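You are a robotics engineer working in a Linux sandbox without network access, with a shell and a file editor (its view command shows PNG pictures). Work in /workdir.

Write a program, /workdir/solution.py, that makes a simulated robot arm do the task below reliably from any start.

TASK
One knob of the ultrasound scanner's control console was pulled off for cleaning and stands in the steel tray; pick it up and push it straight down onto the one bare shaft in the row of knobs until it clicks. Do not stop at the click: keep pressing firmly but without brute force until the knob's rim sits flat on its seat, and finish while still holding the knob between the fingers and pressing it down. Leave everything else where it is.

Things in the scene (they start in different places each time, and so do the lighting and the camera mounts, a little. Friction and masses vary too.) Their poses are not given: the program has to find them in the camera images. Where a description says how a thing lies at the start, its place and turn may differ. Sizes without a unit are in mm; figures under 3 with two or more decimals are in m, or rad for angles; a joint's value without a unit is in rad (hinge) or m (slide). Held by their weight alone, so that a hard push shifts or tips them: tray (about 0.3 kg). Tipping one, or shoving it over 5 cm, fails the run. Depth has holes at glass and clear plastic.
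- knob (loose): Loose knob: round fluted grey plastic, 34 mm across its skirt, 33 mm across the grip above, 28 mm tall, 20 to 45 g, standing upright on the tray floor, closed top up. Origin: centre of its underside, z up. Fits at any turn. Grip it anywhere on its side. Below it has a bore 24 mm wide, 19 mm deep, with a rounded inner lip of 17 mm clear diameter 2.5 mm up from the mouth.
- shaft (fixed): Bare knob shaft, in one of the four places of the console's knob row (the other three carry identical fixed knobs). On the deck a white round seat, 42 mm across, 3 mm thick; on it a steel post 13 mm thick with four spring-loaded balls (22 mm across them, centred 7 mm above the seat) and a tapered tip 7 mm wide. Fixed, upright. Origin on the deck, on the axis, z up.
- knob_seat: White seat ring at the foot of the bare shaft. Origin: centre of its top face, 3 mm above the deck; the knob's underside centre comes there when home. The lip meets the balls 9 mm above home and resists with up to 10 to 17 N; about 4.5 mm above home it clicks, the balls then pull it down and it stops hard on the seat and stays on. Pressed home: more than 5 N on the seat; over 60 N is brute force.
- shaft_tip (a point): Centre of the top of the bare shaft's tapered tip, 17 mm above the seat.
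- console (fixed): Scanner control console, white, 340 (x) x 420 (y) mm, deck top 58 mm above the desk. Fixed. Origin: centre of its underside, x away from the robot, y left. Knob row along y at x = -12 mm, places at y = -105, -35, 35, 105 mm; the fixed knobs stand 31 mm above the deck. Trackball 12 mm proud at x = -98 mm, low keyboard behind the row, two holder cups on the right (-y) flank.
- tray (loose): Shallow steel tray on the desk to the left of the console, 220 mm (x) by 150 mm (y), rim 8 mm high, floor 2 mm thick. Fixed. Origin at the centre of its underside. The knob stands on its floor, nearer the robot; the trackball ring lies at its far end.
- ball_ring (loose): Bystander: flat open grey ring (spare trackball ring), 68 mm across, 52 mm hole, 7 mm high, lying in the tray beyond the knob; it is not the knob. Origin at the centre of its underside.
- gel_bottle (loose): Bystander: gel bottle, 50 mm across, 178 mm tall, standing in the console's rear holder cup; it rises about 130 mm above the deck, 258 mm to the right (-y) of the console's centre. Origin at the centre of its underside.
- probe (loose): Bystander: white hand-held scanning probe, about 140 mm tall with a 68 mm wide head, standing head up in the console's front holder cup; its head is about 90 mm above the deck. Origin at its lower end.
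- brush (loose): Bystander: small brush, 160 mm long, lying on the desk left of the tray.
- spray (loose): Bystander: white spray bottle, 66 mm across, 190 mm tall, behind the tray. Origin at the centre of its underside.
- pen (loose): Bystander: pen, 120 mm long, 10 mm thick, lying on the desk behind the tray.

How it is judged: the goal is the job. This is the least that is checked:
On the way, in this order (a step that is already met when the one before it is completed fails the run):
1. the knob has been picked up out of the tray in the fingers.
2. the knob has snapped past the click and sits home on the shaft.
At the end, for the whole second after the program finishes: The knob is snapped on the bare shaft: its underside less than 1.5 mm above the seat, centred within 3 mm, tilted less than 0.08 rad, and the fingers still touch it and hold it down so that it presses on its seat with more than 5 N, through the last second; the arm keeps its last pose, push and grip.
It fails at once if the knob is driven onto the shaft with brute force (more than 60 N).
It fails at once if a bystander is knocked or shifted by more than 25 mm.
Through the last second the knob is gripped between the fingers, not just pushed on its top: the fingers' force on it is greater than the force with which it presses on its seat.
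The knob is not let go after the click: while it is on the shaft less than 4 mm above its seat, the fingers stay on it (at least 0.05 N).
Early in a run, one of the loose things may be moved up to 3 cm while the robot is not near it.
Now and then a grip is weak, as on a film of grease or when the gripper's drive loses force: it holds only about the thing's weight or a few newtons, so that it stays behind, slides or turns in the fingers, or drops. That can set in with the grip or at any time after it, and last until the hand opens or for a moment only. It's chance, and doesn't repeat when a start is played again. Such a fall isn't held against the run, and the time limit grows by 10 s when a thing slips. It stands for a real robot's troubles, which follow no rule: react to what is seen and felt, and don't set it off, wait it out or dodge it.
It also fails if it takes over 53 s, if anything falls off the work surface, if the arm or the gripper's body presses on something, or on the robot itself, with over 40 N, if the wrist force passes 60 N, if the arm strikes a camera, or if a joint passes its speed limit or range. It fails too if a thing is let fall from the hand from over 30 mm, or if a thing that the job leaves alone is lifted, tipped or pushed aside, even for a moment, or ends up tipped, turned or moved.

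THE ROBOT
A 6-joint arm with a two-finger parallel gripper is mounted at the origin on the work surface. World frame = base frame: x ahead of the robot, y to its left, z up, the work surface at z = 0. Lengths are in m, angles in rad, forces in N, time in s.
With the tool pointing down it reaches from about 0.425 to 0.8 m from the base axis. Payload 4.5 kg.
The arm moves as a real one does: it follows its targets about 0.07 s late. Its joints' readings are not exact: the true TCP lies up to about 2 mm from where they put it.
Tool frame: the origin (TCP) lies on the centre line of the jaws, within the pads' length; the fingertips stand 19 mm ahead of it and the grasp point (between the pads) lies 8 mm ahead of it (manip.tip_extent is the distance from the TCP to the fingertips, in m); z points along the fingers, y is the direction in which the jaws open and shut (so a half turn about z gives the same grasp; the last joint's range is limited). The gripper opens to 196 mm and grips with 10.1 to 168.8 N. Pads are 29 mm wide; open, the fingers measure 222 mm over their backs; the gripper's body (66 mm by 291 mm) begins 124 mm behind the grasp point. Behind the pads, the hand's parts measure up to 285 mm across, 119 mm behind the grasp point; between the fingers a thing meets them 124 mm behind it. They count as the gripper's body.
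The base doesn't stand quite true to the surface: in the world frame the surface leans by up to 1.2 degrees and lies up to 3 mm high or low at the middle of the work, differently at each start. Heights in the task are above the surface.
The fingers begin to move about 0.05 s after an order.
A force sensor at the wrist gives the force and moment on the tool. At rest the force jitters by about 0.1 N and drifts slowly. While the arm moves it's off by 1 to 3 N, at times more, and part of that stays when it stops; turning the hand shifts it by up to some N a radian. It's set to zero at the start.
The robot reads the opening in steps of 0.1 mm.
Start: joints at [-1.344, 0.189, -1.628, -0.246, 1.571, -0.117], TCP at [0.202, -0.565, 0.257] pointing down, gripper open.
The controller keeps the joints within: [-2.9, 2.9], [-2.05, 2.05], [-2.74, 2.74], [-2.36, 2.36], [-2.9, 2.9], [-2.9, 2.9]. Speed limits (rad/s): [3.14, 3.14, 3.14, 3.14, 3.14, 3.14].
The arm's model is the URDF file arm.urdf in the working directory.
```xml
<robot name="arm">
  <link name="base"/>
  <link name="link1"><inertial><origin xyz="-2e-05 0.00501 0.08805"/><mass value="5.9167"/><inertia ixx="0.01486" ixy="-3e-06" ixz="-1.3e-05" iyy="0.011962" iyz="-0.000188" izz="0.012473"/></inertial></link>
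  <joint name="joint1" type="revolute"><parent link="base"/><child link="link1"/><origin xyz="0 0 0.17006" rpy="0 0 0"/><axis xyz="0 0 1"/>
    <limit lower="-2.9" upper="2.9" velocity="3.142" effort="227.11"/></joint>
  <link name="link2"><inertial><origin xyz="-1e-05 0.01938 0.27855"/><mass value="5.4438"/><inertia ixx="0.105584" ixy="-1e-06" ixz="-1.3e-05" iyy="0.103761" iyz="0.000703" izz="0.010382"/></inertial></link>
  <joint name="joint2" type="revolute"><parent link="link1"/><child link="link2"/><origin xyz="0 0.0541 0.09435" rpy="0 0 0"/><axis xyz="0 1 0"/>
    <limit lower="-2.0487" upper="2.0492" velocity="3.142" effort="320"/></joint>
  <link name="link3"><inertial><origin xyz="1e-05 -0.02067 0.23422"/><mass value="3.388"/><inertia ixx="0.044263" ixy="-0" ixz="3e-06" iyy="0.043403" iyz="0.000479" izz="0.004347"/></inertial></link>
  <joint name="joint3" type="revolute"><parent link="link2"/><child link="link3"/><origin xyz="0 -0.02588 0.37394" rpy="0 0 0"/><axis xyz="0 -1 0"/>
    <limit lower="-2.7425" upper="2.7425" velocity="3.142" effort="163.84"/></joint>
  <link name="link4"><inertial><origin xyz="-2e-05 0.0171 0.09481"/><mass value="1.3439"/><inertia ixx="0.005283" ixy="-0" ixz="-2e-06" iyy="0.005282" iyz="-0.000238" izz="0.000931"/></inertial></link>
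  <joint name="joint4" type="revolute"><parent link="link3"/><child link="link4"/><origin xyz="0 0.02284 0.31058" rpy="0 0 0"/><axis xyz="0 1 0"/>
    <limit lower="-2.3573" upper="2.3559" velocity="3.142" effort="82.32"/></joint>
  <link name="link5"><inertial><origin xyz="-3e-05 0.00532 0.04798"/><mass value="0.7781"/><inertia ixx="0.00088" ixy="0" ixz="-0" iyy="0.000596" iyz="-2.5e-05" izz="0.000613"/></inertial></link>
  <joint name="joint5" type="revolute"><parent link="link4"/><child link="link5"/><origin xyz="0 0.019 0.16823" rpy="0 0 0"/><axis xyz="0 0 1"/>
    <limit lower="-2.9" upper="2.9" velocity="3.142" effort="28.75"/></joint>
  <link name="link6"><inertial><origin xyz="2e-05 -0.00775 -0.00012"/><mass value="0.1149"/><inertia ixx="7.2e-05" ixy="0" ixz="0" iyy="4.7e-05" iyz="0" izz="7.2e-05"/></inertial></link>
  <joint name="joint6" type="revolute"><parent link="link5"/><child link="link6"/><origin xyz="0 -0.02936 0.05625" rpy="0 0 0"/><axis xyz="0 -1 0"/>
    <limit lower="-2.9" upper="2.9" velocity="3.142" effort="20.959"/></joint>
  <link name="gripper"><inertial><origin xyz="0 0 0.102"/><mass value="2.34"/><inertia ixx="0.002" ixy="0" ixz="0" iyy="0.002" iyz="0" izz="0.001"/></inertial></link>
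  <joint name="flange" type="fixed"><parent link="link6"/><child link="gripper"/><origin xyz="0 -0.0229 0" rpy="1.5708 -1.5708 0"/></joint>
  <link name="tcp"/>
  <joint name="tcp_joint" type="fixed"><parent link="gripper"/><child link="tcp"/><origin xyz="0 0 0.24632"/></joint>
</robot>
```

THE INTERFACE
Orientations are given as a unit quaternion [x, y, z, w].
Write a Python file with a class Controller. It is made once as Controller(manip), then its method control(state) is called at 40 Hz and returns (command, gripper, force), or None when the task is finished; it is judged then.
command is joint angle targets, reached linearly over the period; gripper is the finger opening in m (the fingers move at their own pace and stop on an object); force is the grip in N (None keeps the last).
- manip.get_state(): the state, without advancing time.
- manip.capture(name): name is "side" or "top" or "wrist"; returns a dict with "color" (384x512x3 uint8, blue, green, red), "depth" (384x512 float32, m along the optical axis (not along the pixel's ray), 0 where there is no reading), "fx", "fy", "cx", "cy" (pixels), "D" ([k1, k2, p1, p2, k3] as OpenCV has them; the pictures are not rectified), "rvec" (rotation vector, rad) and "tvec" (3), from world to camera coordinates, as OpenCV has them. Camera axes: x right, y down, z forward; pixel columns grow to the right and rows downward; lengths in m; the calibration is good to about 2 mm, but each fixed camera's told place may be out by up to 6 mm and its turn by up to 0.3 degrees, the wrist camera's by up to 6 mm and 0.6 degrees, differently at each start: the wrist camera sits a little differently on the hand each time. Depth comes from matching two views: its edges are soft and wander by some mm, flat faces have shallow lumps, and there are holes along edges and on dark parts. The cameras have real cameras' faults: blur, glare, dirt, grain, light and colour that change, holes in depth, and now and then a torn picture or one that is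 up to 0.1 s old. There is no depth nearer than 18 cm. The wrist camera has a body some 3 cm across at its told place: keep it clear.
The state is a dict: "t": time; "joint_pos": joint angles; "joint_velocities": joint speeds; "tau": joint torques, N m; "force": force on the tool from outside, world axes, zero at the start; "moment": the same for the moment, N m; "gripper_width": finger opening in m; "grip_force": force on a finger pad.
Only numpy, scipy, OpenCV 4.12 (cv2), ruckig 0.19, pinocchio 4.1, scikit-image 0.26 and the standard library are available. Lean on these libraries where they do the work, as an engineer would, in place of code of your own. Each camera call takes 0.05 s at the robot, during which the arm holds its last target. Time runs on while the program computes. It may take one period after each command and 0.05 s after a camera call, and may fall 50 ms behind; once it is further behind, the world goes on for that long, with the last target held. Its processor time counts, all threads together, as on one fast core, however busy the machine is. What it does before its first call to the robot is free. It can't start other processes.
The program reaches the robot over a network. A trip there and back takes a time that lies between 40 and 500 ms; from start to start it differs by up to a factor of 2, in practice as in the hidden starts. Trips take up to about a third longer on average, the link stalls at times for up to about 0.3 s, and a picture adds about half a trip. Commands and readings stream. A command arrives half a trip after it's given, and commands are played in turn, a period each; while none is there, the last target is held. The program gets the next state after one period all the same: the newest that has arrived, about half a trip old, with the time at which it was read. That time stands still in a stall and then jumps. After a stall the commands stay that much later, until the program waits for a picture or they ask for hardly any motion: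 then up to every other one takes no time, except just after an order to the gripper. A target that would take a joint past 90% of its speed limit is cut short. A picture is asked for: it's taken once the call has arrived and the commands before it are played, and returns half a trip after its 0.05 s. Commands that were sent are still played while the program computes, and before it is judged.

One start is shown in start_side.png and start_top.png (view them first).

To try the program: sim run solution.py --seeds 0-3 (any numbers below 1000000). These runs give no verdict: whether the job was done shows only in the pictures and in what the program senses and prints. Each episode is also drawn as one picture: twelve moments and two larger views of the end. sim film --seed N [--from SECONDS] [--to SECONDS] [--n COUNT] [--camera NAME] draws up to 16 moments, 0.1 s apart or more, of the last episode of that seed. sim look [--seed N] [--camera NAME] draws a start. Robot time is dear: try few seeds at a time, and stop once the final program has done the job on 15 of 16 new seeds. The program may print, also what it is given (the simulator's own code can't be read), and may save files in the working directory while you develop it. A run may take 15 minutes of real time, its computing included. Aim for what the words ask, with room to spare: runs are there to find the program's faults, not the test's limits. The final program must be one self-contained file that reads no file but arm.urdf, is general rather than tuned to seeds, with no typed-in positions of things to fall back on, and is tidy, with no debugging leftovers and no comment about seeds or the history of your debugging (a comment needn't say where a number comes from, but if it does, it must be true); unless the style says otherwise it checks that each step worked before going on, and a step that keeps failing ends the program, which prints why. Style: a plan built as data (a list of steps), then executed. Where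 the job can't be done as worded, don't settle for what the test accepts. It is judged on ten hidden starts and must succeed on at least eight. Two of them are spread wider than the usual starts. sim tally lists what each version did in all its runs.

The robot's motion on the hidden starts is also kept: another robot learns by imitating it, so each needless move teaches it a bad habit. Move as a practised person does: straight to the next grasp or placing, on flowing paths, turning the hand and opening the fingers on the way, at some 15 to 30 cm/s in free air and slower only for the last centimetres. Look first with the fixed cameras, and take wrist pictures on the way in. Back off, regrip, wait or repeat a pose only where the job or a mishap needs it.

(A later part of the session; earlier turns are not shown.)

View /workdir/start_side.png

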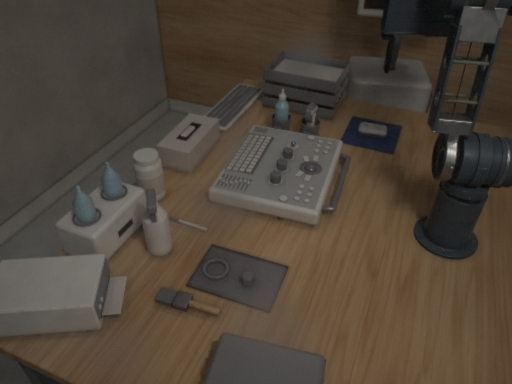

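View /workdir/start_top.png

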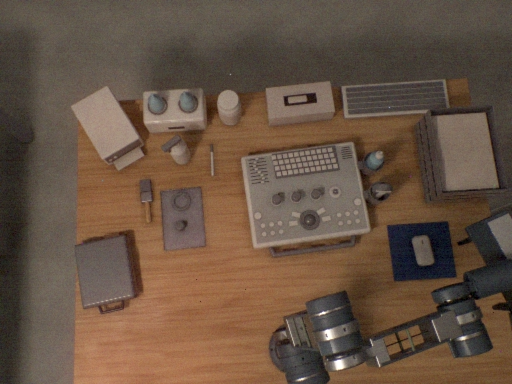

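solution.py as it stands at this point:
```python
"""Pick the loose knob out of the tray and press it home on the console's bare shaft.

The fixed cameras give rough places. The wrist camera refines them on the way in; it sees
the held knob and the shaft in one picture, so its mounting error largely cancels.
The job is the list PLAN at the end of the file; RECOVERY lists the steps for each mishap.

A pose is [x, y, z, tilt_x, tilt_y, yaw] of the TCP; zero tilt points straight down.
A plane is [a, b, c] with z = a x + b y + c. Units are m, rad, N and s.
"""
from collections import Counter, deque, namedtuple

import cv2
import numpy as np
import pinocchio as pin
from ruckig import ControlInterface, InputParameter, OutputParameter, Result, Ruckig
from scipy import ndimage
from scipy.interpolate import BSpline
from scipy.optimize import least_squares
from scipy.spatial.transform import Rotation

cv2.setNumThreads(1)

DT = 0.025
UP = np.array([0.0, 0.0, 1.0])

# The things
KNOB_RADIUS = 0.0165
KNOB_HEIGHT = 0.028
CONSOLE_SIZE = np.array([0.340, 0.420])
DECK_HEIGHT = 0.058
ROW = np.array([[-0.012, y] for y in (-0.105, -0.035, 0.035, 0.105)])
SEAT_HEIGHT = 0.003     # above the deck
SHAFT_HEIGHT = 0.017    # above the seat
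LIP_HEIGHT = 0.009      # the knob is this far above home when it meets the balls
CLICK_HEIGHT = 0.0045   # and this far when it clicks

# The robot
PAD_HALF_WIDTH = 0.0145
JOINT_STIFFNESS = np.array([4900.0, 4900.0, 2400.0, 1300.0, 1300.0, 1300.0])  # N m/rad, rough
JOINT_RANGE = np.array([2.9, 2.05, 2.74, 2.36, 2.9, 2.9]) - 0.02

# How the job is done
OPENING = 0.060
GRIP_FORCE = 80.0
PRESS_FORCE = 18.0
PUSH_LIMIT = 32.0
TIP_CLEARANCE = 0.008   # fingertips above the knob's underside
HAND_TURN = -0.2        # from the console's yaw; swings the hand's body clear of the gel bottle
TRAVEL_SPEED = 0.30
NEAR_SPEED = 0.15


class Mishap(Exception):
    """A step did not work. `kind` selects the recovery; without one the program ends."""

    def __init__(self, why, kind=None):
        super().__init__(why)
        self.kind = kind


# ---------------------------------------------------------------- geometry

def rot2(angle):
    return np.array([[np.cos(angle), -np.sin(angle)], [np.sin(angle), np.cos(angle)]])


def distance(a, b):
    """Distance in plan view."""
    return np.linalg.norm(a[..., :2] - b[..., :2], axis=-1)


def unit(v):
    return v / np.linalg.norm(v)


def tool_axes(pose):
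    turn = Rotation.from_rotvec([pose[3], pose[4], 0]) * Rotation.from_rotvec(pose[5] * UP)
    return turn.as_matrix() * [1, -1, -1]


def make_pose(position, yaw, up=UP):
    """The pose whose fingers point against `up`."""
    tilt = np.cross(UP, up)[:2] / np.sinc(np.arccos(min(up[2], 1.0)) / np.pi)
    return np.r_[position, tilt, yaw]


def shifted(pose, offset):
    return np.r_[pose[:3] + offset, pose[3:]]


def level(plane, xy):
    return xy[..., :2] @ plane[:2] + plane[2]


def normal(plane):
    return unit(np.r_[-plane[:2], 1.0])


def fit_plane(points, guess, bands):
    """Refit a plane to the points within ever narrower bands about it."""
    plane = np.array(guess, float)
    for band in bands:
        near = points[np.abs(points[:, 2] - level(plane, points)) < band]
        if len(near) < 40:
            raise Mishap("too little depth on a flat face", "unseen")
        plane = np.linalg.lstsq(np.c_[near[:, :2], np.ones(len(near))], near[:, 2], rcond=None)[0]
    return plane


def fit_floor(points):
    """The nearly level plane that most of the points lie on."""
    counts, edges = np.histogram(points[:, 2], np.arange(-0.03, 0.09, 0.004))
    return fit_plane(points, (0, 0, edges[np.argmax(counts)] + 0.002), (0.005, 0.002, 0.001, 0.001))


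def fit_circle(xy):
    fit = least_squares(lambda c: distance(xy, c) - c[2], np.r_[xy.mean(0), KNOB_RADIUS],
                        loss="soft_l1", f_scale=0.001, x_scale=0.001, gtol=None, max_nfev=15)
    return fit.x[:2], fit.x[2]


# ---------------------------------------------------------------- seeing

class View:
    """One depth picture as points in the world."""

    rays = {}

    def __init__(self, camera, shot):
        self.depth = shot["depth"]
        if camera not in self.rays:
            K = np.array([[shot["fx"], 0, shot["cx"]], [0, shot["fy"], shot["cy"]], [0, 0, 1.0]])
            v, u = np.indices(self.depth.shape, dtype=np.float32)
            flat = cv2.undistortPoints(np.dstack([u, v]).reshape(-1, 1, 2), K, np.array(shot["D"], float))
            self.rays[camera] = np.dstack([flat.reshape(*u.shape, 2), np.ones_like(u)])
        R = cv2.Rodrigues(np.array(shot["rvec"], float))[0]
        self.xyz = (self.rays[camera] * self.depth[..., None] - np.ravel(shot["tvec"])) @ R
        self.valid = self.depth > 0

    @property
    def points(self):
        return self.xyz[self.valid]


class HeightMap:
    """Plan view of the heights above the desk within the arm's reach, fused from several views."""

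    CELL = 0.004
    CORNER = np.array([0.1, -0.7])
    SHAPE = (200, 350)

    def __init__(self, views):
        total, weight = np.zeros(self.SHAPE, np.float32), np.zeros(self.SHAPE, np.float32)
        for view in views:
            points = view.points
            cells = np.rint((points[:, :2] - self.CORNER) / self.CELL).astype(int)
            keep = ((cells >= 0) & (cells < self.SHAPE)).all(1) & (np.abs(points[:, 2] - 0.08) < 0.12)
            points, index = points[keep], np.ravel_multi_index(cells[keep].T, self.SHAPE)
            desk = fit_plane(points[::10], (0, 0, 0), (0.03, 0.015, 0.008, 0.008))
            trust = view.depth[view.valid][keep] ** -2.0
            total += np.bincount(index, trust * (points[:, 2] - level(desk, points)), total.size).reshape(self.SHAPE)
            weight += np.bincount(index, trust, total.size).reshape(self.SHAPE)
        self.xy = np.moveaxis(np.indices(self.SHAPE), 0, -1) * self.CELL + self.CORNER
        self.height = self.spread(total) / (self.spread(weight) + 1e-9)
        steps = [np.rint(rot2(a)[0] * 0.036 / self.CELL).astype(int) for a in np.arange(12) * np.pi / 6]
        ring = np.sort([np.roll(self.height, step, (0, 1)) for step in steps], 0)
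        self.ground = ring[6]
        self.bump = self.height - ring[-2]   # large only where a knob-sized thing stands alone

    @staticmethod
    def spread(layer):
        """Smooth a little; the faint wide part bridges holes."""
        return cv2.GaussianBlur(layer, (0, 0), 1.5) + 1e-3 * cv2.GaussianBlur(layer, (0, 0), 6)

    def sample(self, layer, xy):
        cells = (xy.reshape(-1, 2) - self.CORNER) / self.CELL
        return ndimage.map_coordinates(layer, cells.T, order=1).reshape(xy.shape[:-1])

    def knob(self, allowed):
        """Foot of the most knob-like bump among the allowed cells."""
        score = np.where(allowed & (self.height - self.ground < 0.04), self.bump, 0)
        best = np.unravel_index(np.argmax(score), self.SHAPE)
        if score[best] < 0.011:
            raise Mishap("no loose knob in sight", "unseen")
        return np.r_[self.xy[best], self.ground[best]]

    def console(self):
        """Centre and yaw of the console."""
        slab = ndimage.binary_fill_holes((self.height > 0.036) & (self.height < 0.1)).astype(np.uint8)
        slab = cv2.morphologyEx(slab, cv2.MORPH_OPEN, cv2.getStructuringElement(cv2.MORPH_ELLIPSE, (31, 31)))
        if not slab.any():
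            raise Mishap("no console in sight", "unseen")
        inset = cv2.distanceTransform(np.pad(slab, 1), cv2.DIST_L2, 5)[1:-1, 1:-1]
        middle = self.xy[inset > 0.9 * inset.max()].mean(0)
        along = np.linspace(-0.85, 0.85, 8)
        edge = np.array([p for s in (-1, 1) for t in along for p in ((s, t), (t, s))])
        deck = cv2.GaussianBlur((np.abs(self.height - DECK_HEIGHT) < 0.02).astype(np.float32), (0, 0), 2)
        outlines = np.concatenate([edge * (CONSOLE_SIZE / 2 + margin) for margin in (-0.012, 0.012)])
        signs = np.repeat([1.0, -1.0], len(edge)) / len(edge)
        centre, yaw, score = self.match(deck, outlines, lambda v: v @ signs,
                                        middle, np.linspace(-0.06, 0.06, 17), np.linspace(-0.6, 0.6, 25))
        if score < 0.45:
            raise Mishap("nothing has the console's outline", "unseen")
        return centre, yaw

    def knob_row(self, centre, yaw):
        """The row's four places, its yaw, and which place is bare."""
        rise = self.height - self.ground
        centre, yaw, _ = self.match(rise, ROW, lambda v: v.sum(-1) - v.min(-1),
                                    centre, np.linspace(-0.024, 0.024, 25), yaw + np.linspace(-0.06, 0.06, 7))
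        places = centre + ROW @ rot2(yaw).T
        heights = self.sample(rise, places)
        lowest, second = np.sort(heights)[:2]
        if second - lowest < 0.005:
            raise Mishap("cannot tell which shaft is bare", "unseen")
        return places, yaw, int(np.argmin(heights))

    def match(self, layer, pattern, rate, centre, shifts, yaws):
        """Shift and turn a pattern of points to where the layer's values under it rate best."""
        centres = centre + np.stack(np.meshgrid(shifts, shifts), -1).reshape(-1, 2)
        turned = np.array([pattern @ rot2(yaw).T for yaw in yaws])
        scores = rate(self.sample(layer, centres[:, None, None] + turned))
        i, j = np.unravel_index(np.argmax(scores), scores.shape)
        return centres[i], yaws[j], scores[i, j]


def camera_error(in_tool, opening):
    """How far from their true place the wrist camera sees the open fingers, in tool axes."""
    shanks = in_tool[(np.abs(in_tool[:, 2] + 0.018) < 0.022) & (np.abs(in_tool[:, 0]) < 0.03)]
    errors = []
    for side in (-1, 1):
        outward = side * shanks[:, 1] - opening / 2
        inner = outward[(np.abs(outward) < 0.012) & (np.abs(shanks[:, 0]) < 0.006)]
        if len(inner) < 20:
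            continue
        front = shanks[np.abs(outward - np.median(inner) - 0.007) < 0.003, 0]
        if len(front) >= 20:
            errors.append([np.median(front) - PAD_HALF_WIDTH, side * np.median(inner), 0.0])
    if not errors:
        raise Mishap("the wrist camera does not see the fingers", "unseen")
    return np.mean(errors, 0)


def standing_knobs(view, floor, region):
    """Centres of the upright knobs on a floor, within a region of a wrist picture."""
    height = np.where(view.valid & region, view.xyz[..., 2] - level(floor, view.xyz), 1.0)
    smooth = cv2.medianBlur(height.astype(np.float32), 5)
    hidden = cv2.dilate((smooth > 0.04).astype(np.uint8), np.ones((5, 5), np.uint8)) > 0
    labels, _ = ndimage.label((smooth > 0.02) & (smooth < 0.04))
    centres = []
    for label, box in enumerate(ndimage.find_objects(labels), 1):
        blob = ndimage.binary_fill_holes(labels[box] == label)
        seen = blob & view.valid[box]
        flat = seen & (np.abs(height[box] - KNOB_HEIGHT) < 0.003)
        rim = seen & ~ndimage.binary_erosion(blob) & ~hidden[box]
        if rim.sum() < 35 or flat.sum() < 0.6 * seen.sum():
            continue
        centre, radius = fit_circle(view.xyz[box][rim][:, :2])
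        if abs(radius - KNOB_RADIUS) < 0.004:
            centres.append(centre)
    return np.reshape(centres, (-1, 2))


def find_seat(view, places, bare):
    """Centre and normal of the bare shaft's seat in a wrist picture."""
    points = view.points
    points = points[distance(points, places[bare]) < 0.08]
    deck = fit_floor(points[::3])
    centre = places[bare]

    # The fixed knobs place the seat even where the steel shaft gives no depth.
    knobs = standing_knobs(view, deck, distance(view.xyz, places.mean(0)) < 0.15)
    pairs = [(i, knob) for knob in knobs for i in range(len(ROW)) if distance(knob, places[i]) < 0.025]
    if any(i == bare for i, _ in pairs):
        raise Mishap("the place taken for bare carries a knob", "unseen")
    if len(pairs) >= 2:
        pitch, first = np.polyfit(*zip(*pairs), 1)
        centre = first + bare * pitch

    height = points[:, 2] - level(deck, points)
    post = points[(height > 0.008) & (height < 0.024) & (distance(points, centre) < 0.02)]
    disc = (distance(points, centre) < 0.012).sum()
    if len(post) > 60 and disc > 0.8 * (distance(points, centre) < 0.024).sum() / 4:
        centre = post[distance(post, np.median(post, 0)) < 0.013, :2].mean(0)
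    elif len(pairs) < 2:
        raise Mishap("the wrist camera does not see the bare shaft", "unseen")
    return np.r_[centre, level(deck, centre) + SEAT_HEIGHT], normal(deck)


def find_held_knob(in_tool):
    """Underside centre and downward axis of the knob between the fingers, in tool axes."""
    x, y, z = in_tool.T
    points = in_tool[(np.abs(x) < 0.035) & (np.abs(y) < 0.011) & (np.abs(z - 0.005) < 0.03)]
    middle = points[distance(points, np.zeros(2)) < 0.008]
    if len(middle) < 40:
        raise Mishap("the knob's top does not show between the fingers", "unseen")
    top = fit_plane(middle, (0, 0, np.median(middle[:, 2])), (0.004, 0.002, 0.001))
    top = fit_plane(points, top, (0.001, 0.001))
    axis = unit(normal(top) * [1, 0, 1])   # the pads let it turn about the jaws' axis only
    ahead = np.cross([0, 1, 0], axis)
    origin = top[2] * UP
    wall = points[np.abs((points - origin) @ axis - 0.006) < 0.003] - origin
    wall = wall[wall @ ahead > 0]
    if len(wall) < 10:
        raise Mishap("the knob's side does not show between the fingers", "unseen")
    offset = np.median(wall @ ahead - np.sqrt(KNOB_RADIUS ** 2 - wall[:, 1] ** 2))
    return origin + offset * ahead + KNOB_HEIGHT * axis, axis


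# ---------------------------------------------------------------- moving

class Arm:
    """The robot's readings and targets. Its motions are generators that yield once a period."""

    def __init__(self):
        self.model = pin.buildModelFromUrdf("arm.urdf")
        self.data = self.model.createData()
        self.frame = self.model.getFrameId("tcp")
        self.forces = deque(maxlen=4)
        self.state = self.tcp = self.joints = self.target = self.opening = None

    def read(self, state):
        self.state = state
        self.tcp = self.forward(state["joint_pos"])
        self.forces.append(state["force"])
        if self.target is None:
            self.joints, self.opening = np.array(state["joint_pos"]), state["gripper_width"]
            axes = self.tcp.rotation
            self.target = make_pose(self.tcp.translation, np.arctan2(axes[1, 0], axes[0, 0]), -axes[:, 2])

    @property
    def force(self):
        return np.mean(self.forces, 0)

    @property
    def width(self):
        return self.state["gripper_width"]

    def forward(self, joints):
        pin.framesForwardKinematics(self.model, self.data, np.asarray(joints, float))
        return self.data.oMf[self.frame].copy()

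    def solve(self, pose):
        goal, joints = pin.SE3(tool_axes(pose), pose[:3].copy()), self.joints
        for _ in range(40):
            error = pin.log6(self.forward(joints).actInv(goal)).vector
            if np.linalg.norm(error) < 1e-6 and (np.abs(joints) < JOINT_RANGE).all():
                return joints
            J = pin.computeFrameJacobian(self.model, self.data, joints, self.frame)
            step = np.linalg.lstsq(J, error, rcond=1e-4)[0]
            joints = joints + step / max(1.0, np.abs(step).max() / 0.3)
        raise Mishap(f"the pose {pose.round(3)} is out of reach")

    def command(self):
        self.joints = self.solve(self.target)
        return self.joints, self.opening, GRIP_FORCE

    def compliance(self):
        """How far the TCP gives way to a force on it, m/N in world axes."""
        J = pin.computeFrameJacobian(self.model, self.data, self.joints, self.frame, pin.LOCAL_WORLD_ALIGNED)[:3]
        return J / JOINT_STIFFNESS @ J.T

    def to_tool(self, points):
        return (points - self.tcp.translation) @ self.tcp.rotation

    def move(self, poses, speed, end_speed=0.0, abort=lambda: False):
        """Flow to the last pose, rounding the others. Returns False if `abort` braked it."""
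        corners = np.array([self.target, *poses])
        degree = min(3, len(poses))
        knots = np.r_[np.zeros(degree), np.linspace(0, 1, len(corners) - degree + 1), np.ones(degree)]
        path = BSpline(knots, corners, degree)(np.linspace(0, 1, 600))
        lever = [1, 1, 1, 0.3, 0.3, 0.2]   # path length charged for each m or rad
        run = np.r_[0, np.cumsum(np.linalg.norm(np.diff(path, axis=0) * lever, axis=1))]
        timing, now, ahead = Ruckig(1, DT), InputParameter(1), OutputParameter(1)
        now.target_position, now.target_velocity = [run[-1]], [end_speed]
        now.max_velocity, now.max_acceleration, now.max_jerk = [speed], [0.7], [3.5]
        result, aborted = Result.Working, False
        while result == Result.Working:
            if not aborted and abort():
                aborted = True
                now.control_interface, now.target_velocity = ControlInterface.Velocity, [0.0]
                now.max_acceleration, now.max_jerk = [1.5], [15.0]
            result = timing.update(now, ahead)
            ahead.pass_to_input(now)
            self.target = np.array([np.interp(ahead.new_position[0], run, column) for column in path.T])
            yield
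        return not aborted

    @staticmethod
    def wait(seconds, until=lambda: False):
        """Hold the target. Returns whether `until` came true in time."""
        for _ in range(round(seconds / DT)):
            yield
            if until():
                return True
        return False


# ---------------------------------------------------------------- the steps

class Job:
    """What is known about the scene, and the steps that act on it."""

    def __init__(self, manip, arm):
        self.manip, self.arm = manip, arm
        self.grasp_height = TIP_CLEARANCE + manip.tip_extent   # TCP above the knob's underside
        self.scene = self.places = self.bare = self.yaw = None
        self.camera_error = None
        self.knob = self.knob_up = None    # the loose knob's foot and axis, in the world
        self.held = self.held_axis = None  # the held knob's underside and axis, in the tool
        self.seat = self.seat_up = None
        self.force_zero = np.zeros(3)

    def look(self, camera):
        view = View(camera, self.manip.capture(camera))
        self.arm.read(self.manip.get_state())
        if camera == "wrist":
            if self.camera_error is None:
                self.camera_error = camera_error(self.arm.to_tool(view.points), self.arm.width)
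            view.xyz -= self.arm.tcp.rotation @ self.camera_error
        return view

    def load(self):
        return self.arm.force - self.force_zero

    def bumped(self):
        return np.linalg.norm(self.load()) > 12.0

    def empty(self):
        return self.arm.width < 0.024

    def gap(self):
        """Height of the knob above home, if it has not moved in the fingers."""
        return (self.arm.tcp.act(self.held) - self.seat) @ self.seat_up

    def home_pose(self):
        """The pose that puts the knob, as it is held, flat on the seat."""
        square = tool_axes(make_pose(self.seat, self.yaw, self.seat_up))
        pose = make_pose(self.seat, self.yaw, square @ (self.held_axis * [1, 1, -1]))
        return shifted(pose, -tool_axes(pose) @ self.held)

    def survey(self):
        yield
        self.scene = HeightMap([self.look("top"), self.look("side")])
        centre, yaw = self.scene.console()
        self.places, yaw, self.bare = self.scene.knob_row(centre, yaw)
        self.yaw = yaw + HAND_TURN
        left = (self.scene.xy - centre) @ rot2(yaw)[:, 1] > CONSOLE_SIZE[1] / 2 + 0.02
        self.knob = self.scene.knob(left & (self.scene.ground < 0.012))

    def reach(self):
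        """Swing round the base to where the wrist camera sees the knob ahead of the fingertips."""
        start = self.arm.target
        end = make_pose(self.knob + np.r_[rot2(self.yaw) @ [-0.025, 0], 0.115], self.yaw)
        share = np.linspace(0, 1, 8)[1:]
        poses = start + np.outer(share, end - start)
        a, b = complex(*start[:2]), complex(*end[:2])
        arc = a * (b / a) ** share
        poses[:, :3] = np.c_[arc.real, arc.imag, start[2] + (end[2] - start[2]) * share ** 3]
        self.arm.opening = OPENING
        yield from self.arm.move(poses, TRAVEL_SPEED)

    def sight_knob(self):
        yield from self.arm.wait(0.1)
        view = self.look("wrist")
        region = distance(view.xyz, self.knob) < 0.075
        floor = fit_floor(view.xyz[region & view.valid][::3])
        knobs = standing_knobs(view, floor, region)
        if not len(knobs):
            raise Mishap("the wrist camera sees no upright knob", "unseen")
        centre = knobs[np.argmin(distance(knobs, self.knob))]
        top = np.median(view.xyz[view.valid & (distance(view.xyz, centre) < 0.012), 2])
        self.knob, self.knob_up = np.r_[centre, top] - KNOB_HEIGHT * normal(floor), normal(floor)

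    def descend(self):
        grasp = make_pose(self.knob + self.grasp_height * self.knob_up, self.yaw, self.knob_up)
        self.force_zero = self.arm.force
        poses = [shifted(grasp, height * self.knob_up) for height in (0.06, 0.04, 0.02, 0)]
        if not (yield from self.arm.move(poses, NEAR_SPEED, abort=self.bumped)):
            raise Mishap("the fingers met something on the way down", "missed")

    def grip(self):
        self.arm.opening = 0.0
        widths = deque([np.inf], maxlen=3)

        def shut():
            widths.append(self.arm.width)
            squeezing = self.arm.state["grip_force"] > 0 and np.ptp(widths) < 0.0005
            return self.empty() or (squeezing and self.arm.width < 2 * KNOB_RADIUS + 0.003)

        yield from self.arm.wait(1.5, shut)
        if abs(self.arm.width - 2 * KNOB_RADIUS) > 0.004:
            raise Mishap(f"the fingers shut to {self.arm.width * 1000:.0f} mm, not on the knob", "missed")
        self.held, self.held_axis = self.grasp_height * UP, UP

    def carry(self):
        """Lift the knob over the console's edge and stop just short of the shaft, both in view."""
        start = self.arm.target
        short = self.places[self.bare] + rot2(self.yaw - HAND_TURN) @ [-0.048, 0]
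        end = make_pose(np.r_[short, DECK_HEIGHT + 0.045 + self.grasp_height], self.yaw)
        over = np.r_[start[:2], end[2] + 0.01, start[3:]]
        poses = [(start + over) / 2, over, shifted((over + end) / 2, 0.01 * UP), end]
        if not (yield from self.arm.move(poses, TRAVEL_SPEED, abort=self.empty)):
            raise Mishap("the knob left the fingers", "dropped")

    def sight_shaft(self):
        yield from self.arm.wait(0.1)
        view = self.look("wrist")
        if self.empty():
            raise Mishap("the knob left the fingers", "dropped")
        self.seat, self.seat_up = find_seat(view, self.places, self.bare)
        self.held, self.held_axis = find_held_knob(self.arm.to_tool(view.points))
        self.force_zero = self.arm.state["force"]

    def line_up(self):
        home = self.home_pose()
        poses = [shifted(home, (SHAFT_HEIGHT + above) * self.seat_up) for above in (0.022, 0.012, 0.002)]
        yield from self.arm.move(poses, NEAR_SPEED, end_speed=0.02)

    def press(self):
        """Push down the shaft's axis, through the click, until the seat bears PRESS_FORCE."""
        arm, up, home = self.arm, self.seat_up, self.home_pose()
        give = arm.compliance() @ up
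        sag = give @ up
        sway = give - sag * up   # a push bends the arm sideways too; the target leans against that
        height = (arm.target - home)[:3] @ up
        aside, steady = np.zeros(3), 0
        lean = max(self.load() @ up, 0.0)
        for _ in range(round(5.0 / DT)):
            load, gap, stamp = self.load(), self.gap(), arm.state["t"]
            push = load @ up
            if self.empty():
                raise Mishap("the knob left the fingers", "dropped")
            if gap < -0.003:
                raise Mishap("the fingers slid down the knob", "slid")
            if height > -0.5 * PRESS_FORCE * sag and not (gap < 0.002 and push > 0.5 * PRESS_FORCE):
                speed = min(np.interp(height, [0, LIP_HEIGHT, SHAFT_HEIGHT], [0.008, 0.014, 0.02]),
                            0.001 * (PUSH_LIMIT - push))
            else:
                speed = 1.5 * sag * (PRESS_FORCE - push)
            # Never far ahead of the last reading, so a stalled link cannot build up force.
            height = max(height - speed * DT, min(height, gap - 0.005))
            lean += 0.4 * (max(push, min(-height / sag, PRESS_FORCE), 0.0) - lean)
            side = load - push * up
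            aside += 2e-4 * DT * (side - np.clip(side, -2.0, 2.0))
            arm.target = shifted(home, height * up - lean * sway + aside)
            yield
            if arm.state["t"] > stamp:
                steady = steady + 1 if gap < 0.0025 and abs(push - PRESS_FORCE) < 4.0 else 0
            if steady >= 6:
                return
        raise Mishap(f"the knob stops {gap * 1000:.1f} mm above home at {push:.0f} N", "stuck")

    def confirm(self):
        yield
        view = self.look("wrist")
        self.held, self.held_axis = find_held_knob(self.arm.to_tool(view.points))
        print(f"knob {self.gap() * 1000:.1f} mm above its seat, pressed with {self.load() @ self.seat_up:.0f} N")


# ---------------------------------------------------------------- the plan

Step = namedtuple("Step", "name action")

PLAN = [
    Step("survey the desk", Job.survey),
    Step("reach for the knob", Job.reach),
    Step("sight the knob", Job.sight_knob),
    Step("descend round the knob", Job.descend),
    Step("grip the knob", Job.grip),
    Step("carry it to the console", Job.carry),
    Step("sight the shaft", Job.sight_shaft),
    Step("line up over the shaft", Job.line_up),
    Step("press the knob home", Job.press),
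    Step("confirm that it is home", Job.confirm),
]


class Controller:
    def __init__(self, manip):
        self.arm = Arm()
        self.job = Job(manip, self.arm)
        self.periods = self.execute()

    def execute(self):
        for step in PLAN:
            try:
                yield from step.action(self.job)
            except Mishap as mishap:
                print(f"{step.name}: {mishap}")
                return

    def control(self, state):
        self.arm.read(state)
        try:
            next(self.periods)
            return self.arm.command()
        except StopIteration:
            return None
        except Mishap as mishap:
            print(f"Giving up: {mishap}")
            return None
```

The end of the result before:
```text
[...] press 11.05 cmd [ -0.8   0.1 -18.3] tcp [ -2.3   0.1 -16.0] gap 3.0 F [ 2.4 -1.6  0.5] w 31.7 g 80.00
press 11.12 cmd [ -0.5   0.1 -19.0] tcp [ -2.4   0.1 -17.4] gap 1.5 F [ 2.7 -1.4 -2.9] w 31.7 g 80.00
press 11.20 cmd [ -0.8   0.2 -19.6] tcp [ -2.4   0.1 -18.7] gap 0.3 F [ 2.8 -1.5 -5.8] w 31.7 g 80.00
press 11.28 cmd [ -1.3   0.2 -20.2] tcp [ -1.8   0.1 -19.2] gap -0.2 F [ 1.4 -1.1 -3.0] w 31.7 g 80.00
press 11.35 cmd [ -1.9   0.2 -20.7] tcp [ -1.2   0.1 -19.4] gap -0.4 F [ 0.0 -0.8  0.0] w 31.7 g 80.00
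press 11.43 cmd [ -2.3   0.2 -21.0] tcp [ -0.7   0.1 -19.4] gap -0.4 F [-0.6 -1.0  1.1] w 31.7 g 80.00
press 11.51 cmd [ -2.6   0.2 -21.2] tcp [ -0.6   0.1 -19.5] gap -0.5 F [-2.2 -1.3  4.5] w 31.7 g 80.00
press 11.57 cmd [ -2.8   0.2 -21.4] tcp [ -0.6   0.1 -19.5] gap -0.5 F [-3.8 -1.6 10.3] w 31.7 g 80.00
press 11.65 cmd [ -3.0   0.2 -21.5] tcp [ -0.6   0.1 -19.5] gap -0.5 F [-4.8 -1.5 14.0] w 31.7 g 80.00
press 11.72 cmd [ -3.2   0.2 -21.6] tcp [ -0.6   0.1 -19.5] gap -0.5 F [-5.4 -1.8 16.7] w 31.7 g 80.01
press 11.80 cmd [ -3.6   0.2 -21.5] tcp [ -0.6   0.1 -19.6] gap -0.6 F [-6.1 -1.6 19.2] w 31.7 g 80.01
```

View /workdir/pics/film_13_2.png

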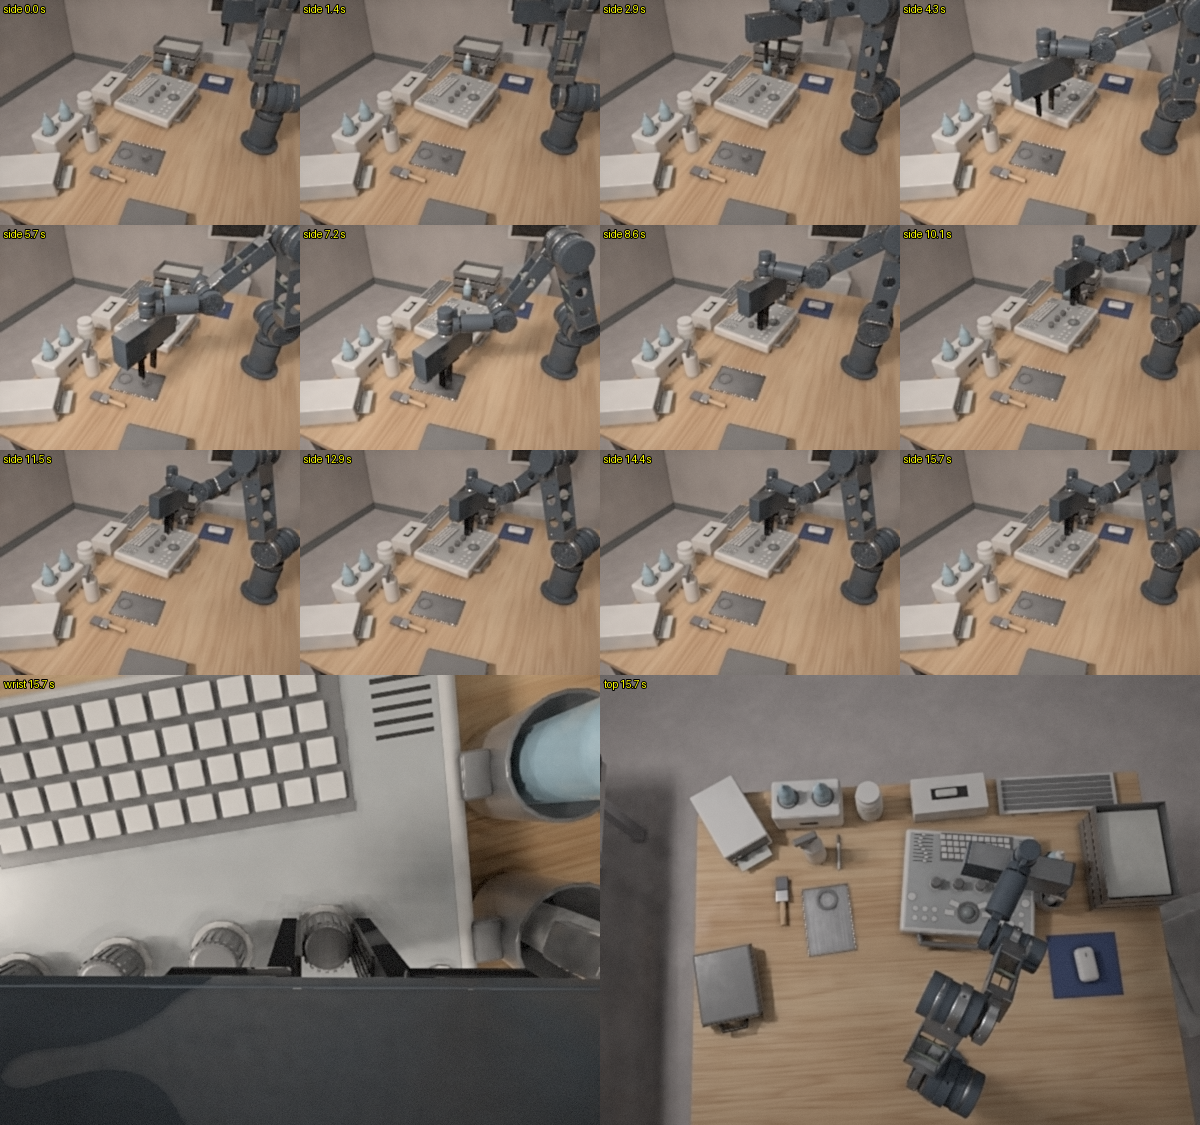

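```bash
cd /workdir; cat > ed.py <<'E'
s=open('solution.py').read()
def rep(a,b):
    global s
    assert s.count(a)==1,(s.count(a),a)
    s=s.replace(a,b)
def between(a,b,new):
    global s
    i=s.index(a);j=s.index(b,i) if b else len(s)
    s=s[:i]+new+s[j:]
def save(): open('solution.py','w').write(s);open('dev.py','w').write(s+open('tail.py').read())
E
cat > e1.py <<'E'
from ed import *
rep("TIP_CLEARANCE = 0.008 ","TIP_CLEARANCE = 0.011 ")
rep("GRIP_FORCE = 80.0\n","GRIP_FORCE = 80.0\nHARD_GRIP_FORCE = 160.0\n")
rep("self.joints = self.target = self.opening = None\n","self.joints = self.target = self.opening = None\n        self.grip_force = GRIP_FORCE\n")
rep("self.opening, GRIP_FORCE","self.opening, self.grip_force")
rep('''        return self.xyz[self.valid]
''','''        return self.xyz[self.valid]

    def without_tall_things(self):
        """Drop the arm and other tall things, with the stray depth along their edges."""
        tall = (self.valid & (self.xyz[..., 2] > 0.115)).astype(np.uint8)
        self.valid &= cv2.dilate(tall, np.ones((11, 11), np.uint8)) == 0
        return self
''')
rep("        self.height = self.spread","        self.seen = cv2.blur(weight, (3, 3)) > 1e-3\n        self.height = self.spread")
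between("    def knob(self, allowed)","    def console",'''    def peak(self, score, least):
        """Foot of the knob, taken to be where the score is highest."""
        best = np.unravel_index(np.argmax(cv2.GaussianBlur(score, (0, 0), 1.5)), self.SHAPE)
        if score[best] < least:
            raise Mishap("no loose knob in sight", "unseen")
        return np.r_[self.xy[best], self.ground[best]]

    def knob_in_tray(self, centre, yaw):
        """The lone bump at desk level to the left of the console."""
        left = (self.xy - centre) @ rot2(yaw)[:, 1] > CONSOLE_SIZE[1] / 2 + 0.02
        return self.peak(self.bump * (left & self.seen & (self.ground < 0.012) & (self.height < 0.04)), 0.011)

    def fallen_knob(self, before, first_place):
        """The knob-high thing that an earlier map has only at the knob's first place, if at all."""
        cleared = np.where(distance(self.xy, first_place) < 0.035, 0, before.height)
        rise = self.height - ndimage.maximum_filter(cleared, 7)
        return self.peak(np.clip(rise, 0, None) * (self.seen & before.seen & (rise < 0.04)), 0.014)

''')
rep('''        left = (self.scene.xy - centre) @ rot2(yaw)[:, 1] > CONSOLE_SIZE[1] / 2 + 0.02
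        self.knob = self.scene.knob(left & (self.scene.ground < 0.012))
''','''        self.knob = self.first_place = self.scene.knob_in_tray(centre, yaw)
''')
rep("self.scene = self.places = self.bare = self.yaw = None","self.scene = self.places = self.bare = self.first_place = None\n        self.yaw = self.grasp = None")
rep("        self.knob = self.knob_up = None    # the loose knob's foot and axis, in the world\n","        self.knob = None                   # the loose knob's foot, in the world\n")
rep('''    def survey(self):''','''    def lookout(self, short, height):
        """A pose from which the wrist camera sees the loose knob ahead of the fingertips."""
        return make_pose(self.knob + np.r_[rot2(self.yaw) @ [-short, 0], height], self.yaw)

    def free_grasp(self, view, up):
        """The grasp nearest the working yaw that leaves room for the fingers and the hand's body."""
        near = view.xyz[view.valid & (np.abs(distance(view.xyz, self.knob) - 0.04) < 0.016)]
        scene = np.dstack([self.scene.xy, self.scene.height])[self.scene.seen & (self.scene.height > 0.1)]
        for turn in (0, -0.4, 0.4, -0.8, 0.8, -1.2, 1.2, 1.57):
            pose = make_pose(self.knob + self.grasp_height * up, self.yaw + turn, up)
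            x, y, z = ((near - pose[:3]) @ tool_axes(pose)).T
            at_fingers = (np.abs(x) < 0.018) & (np.abs(y) < OPENING / 2 + 0.016) & (z < self.manip.tip_extent + 0.001)
            x, y, z = ((scene - pose[:3]) @ tool_axes(pose)).T
            at_body = (np.abs(x) < 0.045) & (np.abs(y) < 0.155) & (z < -0.09)
            if at_fingers.sum() < 15 and at_body.sum() < 10:
                return pose
        raise Mishap("no room for the hand round the knob", "unseen")

    def check_held(self):
        if self.empty():
            self.knob = np.r_[self.arm.tcp.translation[:2], 0.0]
            raise Mishap("the knob left the fingers", "dropped")

    def survey(self):''')
rep('''        """Swing round the base to where the wrist camera sees the knob ahead of the fingertips."""
        start = self.arm.target
        end = make_pose(self.knob + np.r_[rot2(self.yaw) @ [-0.025, 0], 0.115], self.yaw)
''','''        """Swing round the base, staying high until the console is passed."""
        start, end = self.arm.target, self.lookout(0.025, 0.125)
''')
rep('''        self.knob, self.knob_up = np.r_[centre, top] - KNOB_HEIGHT * normal(floor), normal(floor)
''','''        self.knob = np.r_[centre, level(floor, centre) + KNOB_HEIGHT] - KNOB_HEIGHT * normal(floor)
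        self.grasp = self.free_grasp(view.below(self.knob[2] + 0.085), normal(floor))
''')
rep("        top = np.median(view.xyz[view.valid & (distance(view.xyz, centre) < 0.012), 2])\n","")
rep('''    def without_tall_things(self):
        """Drop the arm and other tall things, with the stray depth along their edges."""
        tall = (self.valid & (self.xyz[..., 2] > 0.115))''','''    def below(self, z):
        """Drop the arm and all else above a height, with the stray depth along their edges."""
        tall = (self.valid & (self.xyz[..., 2] > z))''')
between("    def descend","            raise Mishap(\"the fingers met",'''    def descend(self):
        self.force_zero = self.arm.state["force"]
        poses = [shifted(self.grasp, height * UP) for height in (0.06, 0.04, 0.02, 0)]
        if not (yield from self.arm.move(poses, NEAR_SPEED, abort=self.bumped)):
''')
rep('''        if not (yield from self.arm.move(poses, TRAVEL_SPEED, abort=self.empty)):
            raise Mishap("the knob left the fingers", "dropped")
''','''        last_held = start
        for _ in self.arm.move(poses, TRAVEL_SPEED, abort=self.empty):
            yield
            if not self.empty():
                last_held = self.arm.tcp.translation
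        if self.empty():
            if np.linalg.norm(last_held[:3] - start[:3]) < 0.05:
                raise Mishap("the knob stayed behind", "missed")
            self.knob = np.r_[last_held[:2], 0.0]
            raise Mishap("the knob fell on the way", "dropped")
''')
rep('''        if self.empty():
            raise Mishap("the knob left the fingers", "dropped")
        self.seat,''','''        self.check_held()
        self.seat,''')
between("    def line_up",None,'''    def line_up(self):
        home = self.home_pose()
        poses = [shifted(home, (SHAFT_HEIGHT + above) * self.seat_up) for above in (0.022, 0.012, 0.001)]
        yield from self.arm.move(poses, NEAR_SPEED, end_speed=ENTRY_SPEED)
        if abs(self.held_axis[0]) > 0.15 or np.linalg.norm(self.held - self.grasp_height * UP) > 0.009:
            raise Mishap("the knob has shifted too far in the fingers to be pressed", "shifted")

    def press(self):
        """Push down the shaft's axis, through the click, until the seat bears PRESS_FORCE."""
        arm, up, home = self.arm, self.seat_up, self.home_pose()
        give = arm.compliance() @ up
        sag = give @ up
        sway = give - sag * up

        def lean(height):
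            """A push bends the arm sideways too; this offsets that for the force expected."""
            at_lip = np.interp(height, [CLICK_HEIGHT - 0.001, CLICK_HEIGHT + 0.0015, LIP_HEIGHT], [0, LIP_FORCE, 0])
            return -sway * (at_lip + max(-height, 0) / sag)

        height = (arm.target - home)[:3] @ up
        aside = (arm.target - home)[:3] - height * up - lean(height)
        lip_due, steady = self.gap() > PERCHED, 0
        for _ in range(round(6.0 / DT)):
            load, gap, stamp = self.load(), self.gap(), arm.state["t"]
            push = load @ up
            self.check_held()
            lip_due = lip_due and push < 7.0
            if gap < -0.003 or (lip_due and gap < CLICK_HEIGHT):
                raise Mishap("the fingers slide down the knob", "slid")
            if gap > LIP_HEIGHT + 0.003 and push > 8.0:
                raise Mishap("the knob catches on the shaft's tip", "stuck")
            if height > -0.6 * PRESS_FORCE * sag:
                speed = min(np.interp(height, [0, LIP_HEIGHT + 0.003], [0.009, ENTRY_SPEED]),
                            0.001 * (PUSH_LIMIT - push))
            else:
                speed = 1.2 * sag * (PRESS_FORCE - push)
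            # Never far ahead of the last reading, so that a stalled link cannot build up force.
            lead = 0.005 + 1.5 * max(height - LIP_HEIGHT, 0)
            height = max(height - speed * DT, min(height, gap - lead))
            side = load - push * up
            aside += 2e-4 * DT * (side - np.clip(side, -3.0, 3.0))
            arm.target = shifted(home, height * up + lean(height) + aside)
            yield
            if arm.state["t"] > stamp:
                steady = steady + 1 if gap < 0.002 and abs(push - PRESS_FORCE) < 5.0 else 0
            if steady >= 5:
                return
        raise Mishap(f"the knob stops {gap * 1000:.1f} mm above home at {push:.0f} N",
                     "stuck" if gap > PERCHED else "slid")

    def sight_held(self):
        yield
        view = self.look("wrist")
        self.check_held()
        self.held, _ = find_held_knob(self.arm.to_tool(view.points))

    def confirm(self):
        yield from self.sight_held()
        gap, push = self.gap(), (self.arm.state["force"] - self.force_zero) @ self.seat_up
        report = f"the knob is {gap * 1000:.1f} mm above its seat, pressed with {push:.0f} N"
        if gap > 0.0015 or push < 0.6 * PRESS_FORCE:
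            raise Mishap(report, "slid")
        print(f"Done: {report}.")

    # Steps that only a mishap calls for

    def let_go(self):
        self.arm.opening, self.arm.grip_force = OPENING, GRIP_FORCE
        if not (yield from self.arm.wait(1.5, lambda: self.arm.width > 2 * KNOB_RADIUS + 0.006)):
            raise Mishap("the fingers do not open")

    def go_over(self, end):
        """Go to a pose by way of the higher of its level and the present one."""
        start = self.arm.target
        lower = min(start, end, key=lambda pose: pose[2])
        yield from self.arm.move([shifted(lower, abs(end[2] - start[2]) * UP), end], TRAVEL_SPEED)

    def return_to_knob(self):
        yield from self.go_over(self.lookout(0.025, 0.125))

    def rise_to_search(self):
        self.arm.opening, self.arm.grip_force = OPENING, GRIP_FORCE
        yield from self.go_over(self.lookout(0.04, 0.21))

    def search(self):
        yield from self.arm.wait(0.1)
        views = [self.look("wrist").below(0.125)]
        try:
            self.knob = HeightMap(views).fallen_knob(self.scene, self.first_place)
        except Mishap:
            views += [self.look(camera).below(0.125) for camera in ("top", "side")]
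            self.knob = HeightMap(views).fallen_knob(self.scene, self.first_place)

    def perch(self):
        yield from self.arm.move([shifted(self.home_pose(), LIP_HEIGHT * self.seat_up)], ENTRY_SPEED, abort=self.bumped)

    def renew_grip(self):
        """Before the click, leave the knob on the balls and grip it afresh. After it, only squeeze harder."""
        if self.gap() > PERCHED:
            foot = self.seat + (LIP_HEIGHT - 0.0005) * self.seat_up
            yield from self.let_go()
            yield from self.arm.move([make_pose(foot + self.grasp_height * self.seat_up, self.yaw, self.seat_up)], NEAR_SPEED)
            yield from self.grip()
            yield from self.sight_held()
        elif self.held[2] - self.manip.tip_extent < 0.003:
            raise Mishap("the knob has clicked on, but slides in the fingers and may not be let go")
        else:
            self.arm.grip_force = HARD_GRIP_FORCE

    def back_off(self):
        yield from self.go_over(self.shaft_lookout())


# ---------------------------------------------------------------- the plan

Step = namedtuple("Step", "name action")
Recovery = namedtuple("Recovery", "steps resume")

PLAN = [
    Step("survey the desk", Job.survey),
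    Step("reach for the knob", Job.reach),
    Step("sight the knob", Job.sight_knob),
    Step("descend round the knob", Job.descend),
    Step("grip the knob", Job.grip),
    Step("carry it to the console", Job.carry),
    Step("sight the shaft", Job.sight_shaft),
    Step("line up over the shaft", Job.line_up),
    Step("press the knob home", Job.press),
    Step("confirm that it is home", Job.confirm),
]

# For each kind of mishap: the steps to take, and the step of the plan to go on from.
# A step that fails with "unseen" is simply repeated with a new picture.
RECOVERY = {
    "missed": Recovery([Step("open the fingers", Job.let_go),
                        Step("go back over the knob", Job.return_to_knob)], "sight the knob"),
    "dropped": Recovery([Step("rise for a wider view", Job.rise_to_search),
                         Step("search for the knob", Job.search),
                         Step("go over the knob", Job.return_to_knob)], "sight the knob"),
    "shifted": Recovery([Step("rest the knob on the shaft", Job.perch),
                         Step("renew the grip", Job.renew_grip)], "press the knob home"),
    "slid": Recovery([Step("see where the knob is", Job.sight_held),
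                      Step("renew the grip", Job.renew_grip)], "press the knob home"),
    "stuck": Recovery([Step("back off the shaft", Job.back_off)], "sight the shaft"),
}
MAX_FAILURES = 4


class Controller:
    def __init__(self, manip):
        self.arm = Arm()
        self.job = Job(manip, self.arm)
        self.periods = self.execute()

    def execute(self):
        """Work through the plan, yielding once a period."""
        agenda, failures = list(PLAN), Counter()
        while agenda:
            step = agenda[0]
            try:
                yield from step.action(self.job)
                agenda.pop(0)
            except Mishap as mishap:
                failures[step.name] += 1
                if mishap.kind is None or failures[step.name] >= MAX_FAILURES:
                    raise Mishap(f"could not {step.name}: {mishap}") from mishap
                print(f"Trying to {step.name}: {mishap}.")
                if mishap.kind in RECOVERY:
                    steps, resume = RECOVERY[mishap.kind]
                    agenda = steps + PLAN[[planned.name for planned in PLAN].index(resume):]

    def control(self, state):
        self.arm.read(state)
        try:
            next(self.periods)
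            return self.arm.command()
        except StopIteration:
            return None
        except Mishap as mishap:
            print(f"Giving up, {mishap}.")
            return None
''')
rep('''        short = self.places[self.bare] + rot2(self.yaw - HAND_TURN) @ [-0.048, 0]
        end = make_pose(np.r_[short, DECK_HEIGHT + 0.045 + self.grasp_height], self.yaw)
''','''        end = self.shaft_lookout()
''')
rep('''    def free_grasp''','''    def shaft_lookout(self):
        """A pose just short of the shaft, from which the held knob does not hide it."""
        short = self.places[self.bare] + rot2(self.yaw - HAND_TURN) @ [-0.048, 0]
        return make_pose(np.r_[short, DECK_HEIGHT + 0.05 + self.grasp_height], self.yaw)

    def free_grasp''')
rep("and stop just short of the shaft, both in view.","and along the row, watching the grip.")
rep("NEAR_SPEED = 0.15\n","NEAR_SPEED = 0.15\nENTRY_SPEED = 0.018\n")
rep("and this far when it clicks\n","and this far when it clicks\nPERCHED = 0.0065        # higher than this, a knob that is let go stays on top of the balls\nLIP_FORCE = 14.0\n")
rep("TIP_CLEARANCE = 0.011   # fingertips above the knob's underside","TIP_CLEARANCE = 0.011   # fingertips above the knob's underside; leaves room for a slip")
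save()
E
python3 e1.py; sim run dev.py --seeds 10-17 | grep -v drawn
```

```text
seed 10: ran (14.52 s, 0.1 s of it while the program computed)
  peaks (forces smoothed over 0.04 s; joint_speed as a share of its limit): {'wrist_N': 20.35, 'joint_speed': 0.31}
  printed:
    cam [-0.0041 -0.003   0.    ] held [-0.0004  0.      0.0296] [-0.0057  0.      1.    ] seat [ 0.5245 -0.0857  0.0587] [ 0.0111 -0.0195  0.9997] [0.0018 0.0013] 1
    Done: the knob is -0.8 mm above its seat, pressed with 19 N.
    survey@0.0 reach@0.0 sight_knob@5.0 descend@5.2 grip@6.6 carry@7.1 sight_shaft@9.5 line_up@9.6 press@10.7 confirm@12.7 None@12.8 | key 61181
seed 11: ran (13.87 s, 0.09 s of it while the program computed)
  peaks (forces smoothed over 0.04 s; joint_speed as a share of its limit): {'wrist_N': 16.1, 'joint_speed': 0.36}
  printed:
    cam [-0.0063  0.0028  0.    ] held [0.0003 0.     0.0298] [0.0005 0.     1.    ] seat [0.4271 0.073  0.0565] [-0.002   0.0082  1.    ] [-0.0033  0.0038] 3
    Done: the knob is -0.6 mm above its seat, pressed with 16 N.
    survey@0.0 reach@0.0 sight_knob@5.1 descend@5.2 grip@6.7 carry@7.1 sight_shaft@9.0 line_up@9.1 press@10.2 confirm@12.2 None@12.2 | key 38716
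seed 12: ran (13.97 s, 0.1 s of it while the program computed)
  peaks (forces smoothed over 0.04 s; joint_speed as a share of its limit): {'wrist_N': 25.36, 'joint_speed': 0.21}
  printed:
    cam [0.0001 0.0002 0.    ] held [-0.0006  0.      0.0295] [-0.0074 -0.      1.    ] seat [0.5966 0.0721 0.0682] [-0.0136 -0.0028  0.9999] [-0.0055 -0.0024] 2
    Done: the knob is -0.5 mm above its seat, pressed with 24 N.
    survey@0.0 reach@0.0 sight_knob@5.3 descend@5.4 grip@6.8 carry@7.2 sight_shaft@9.3 line_up@9.4 press@10.5 confirm@12.4 None@12.4 | key 36606
seed 13: ran (14.56 s, 0.1 s of it while the program computed)
  peaks (forces smoothed over 0.04 s; joint_speed as a share of its limit): {'wrist_N': 22.81, 'joint_speed': 0.25}
  printed:
    cam [-0.001   0.0042  0.    ] held [-0.0015  0.      0.0303] [-0.01   -0.      0.9999] seat [ 0.5451 -0.0754  0.0651] [ 0.0065 -0.0069  1.    ] [-0.0058  0.0043] 0
    Done: the knob is -1.3 mm above its seat, pressed with 22 N.
    survey@0.0 reach@0.0 sight_knob@5.2 descend@5.3 grip@6.6 carry@7.0 sight_shaft@9.5 line_up@9.6 press@10.7 confirm@12.9 None@13.0 | key 93104
seed 14: ran (15.11 s, 0.07 s of it while the program computed)
  peaks (forces smoothed over 0.04 s; joint_speed as a share of its limit): {'wrist_N': 15.62, 'joint_speed': 0.26}
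  printed:
    cam [-0.0039  0.0019  0.    ] held [-0.0005  0.      0.0303] [-0.0191  0.      0.9998] seat [ 0.4912 -0.067   0.0648] [-0.0111 -0.0026  0.9999] [-0.0012  0.0032] 1
    Done: the knob is -1.0 mm above its seat, pressed with 15 N.
    survey@0.0 reach@0.0 sight_knob@5.2 descend@5.3 grip@6.7 carry@7.2 sight_shaft@9.7 line_up@9.8 press@10.9 confirm@13.4 None@13.4 | key 57809
seed 15: ran (14.52 s, 0.1 s of it while the program computed)
  peaks (forces smoothed over 0.04 s; joint_speed as a share of its limit): {'wrist_N': 24.49, 'joint_speed': 0.3}
  printed:
    cam [-0.0013 -0.0052  0.    ] held [-0.0005  0.      0.0299] [-0.017  -0.      0.9999] seat [ 0.5238 -0.0653  0.0613] [ 0.0035 -0.03    0.9995] [0.0032 0.0009] 1
    Done: the knob is -0.4 mm above its seat, pressed with 20 N.
    survey@0.0 reach@0.0 sight_knob@5.0 descend@5.2 grip@6.5 carry@6.9 sight_shaft@9.2 line_up@9.2 press@10.6 confirm@12.9 None@12.9 | key 13329
seed 16: ran (14.6 s, 0.08 s of it while the program computed)
  peaks (forces smoothed over 0.04 s; joint_speed as a share of its limit): {'wrist_N': 19.87, 'joint_speed': 0.24}
  printed:
    cam [-0.0048  0.0001  0.    ] held [-0.0005  0.      0.0301] [-0.0144 -0.      0.9999] seat [ 0.5486 -0.0574  0.0698] [0.0068 0.0036 1.    ] [-0.0017  0.0087] 2
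    Done: the knob is -0.8 mm above its seat, pressed with 20 N.
    survey@0.0 reach@0.0 sight_knob@5.0 descend@5.1 grip@6.5 carry@7.0 sight_shaft@9.3 line_up@9.4 press@10.6 confirm@12.9 None@12.9 | key 20441
seed 17: ran (13.95 s, 0.1 s of it while the program computed)
  peaks (forces smoothed over 0.04 s; joint_speed as a share of its limit): {'wrist_N': 21.06, 'joint_speed': 0.34}
  printed:
    cam [0.0022 0.0003 0.    ] held [-0.0008  0.      0.0305] [-0.0022 -0.      1.    ] seat [ 0.506  -0.0514  0.0658] [-0.0032 -0.0181  0.9998] [ 0.0026 -0.0039] 3
    Done: the knob is -0.8 mm above its seat, pressed with 20 N.
    survey@0.0 reach@0.0 sight_knob@4.9 descend@5.0 grip@6.3 carry@6.9 sight_shaft@9.0 line_up@9.1 press@10.2 confirm@12.3 None@12.3 | key 5489
8 run
```

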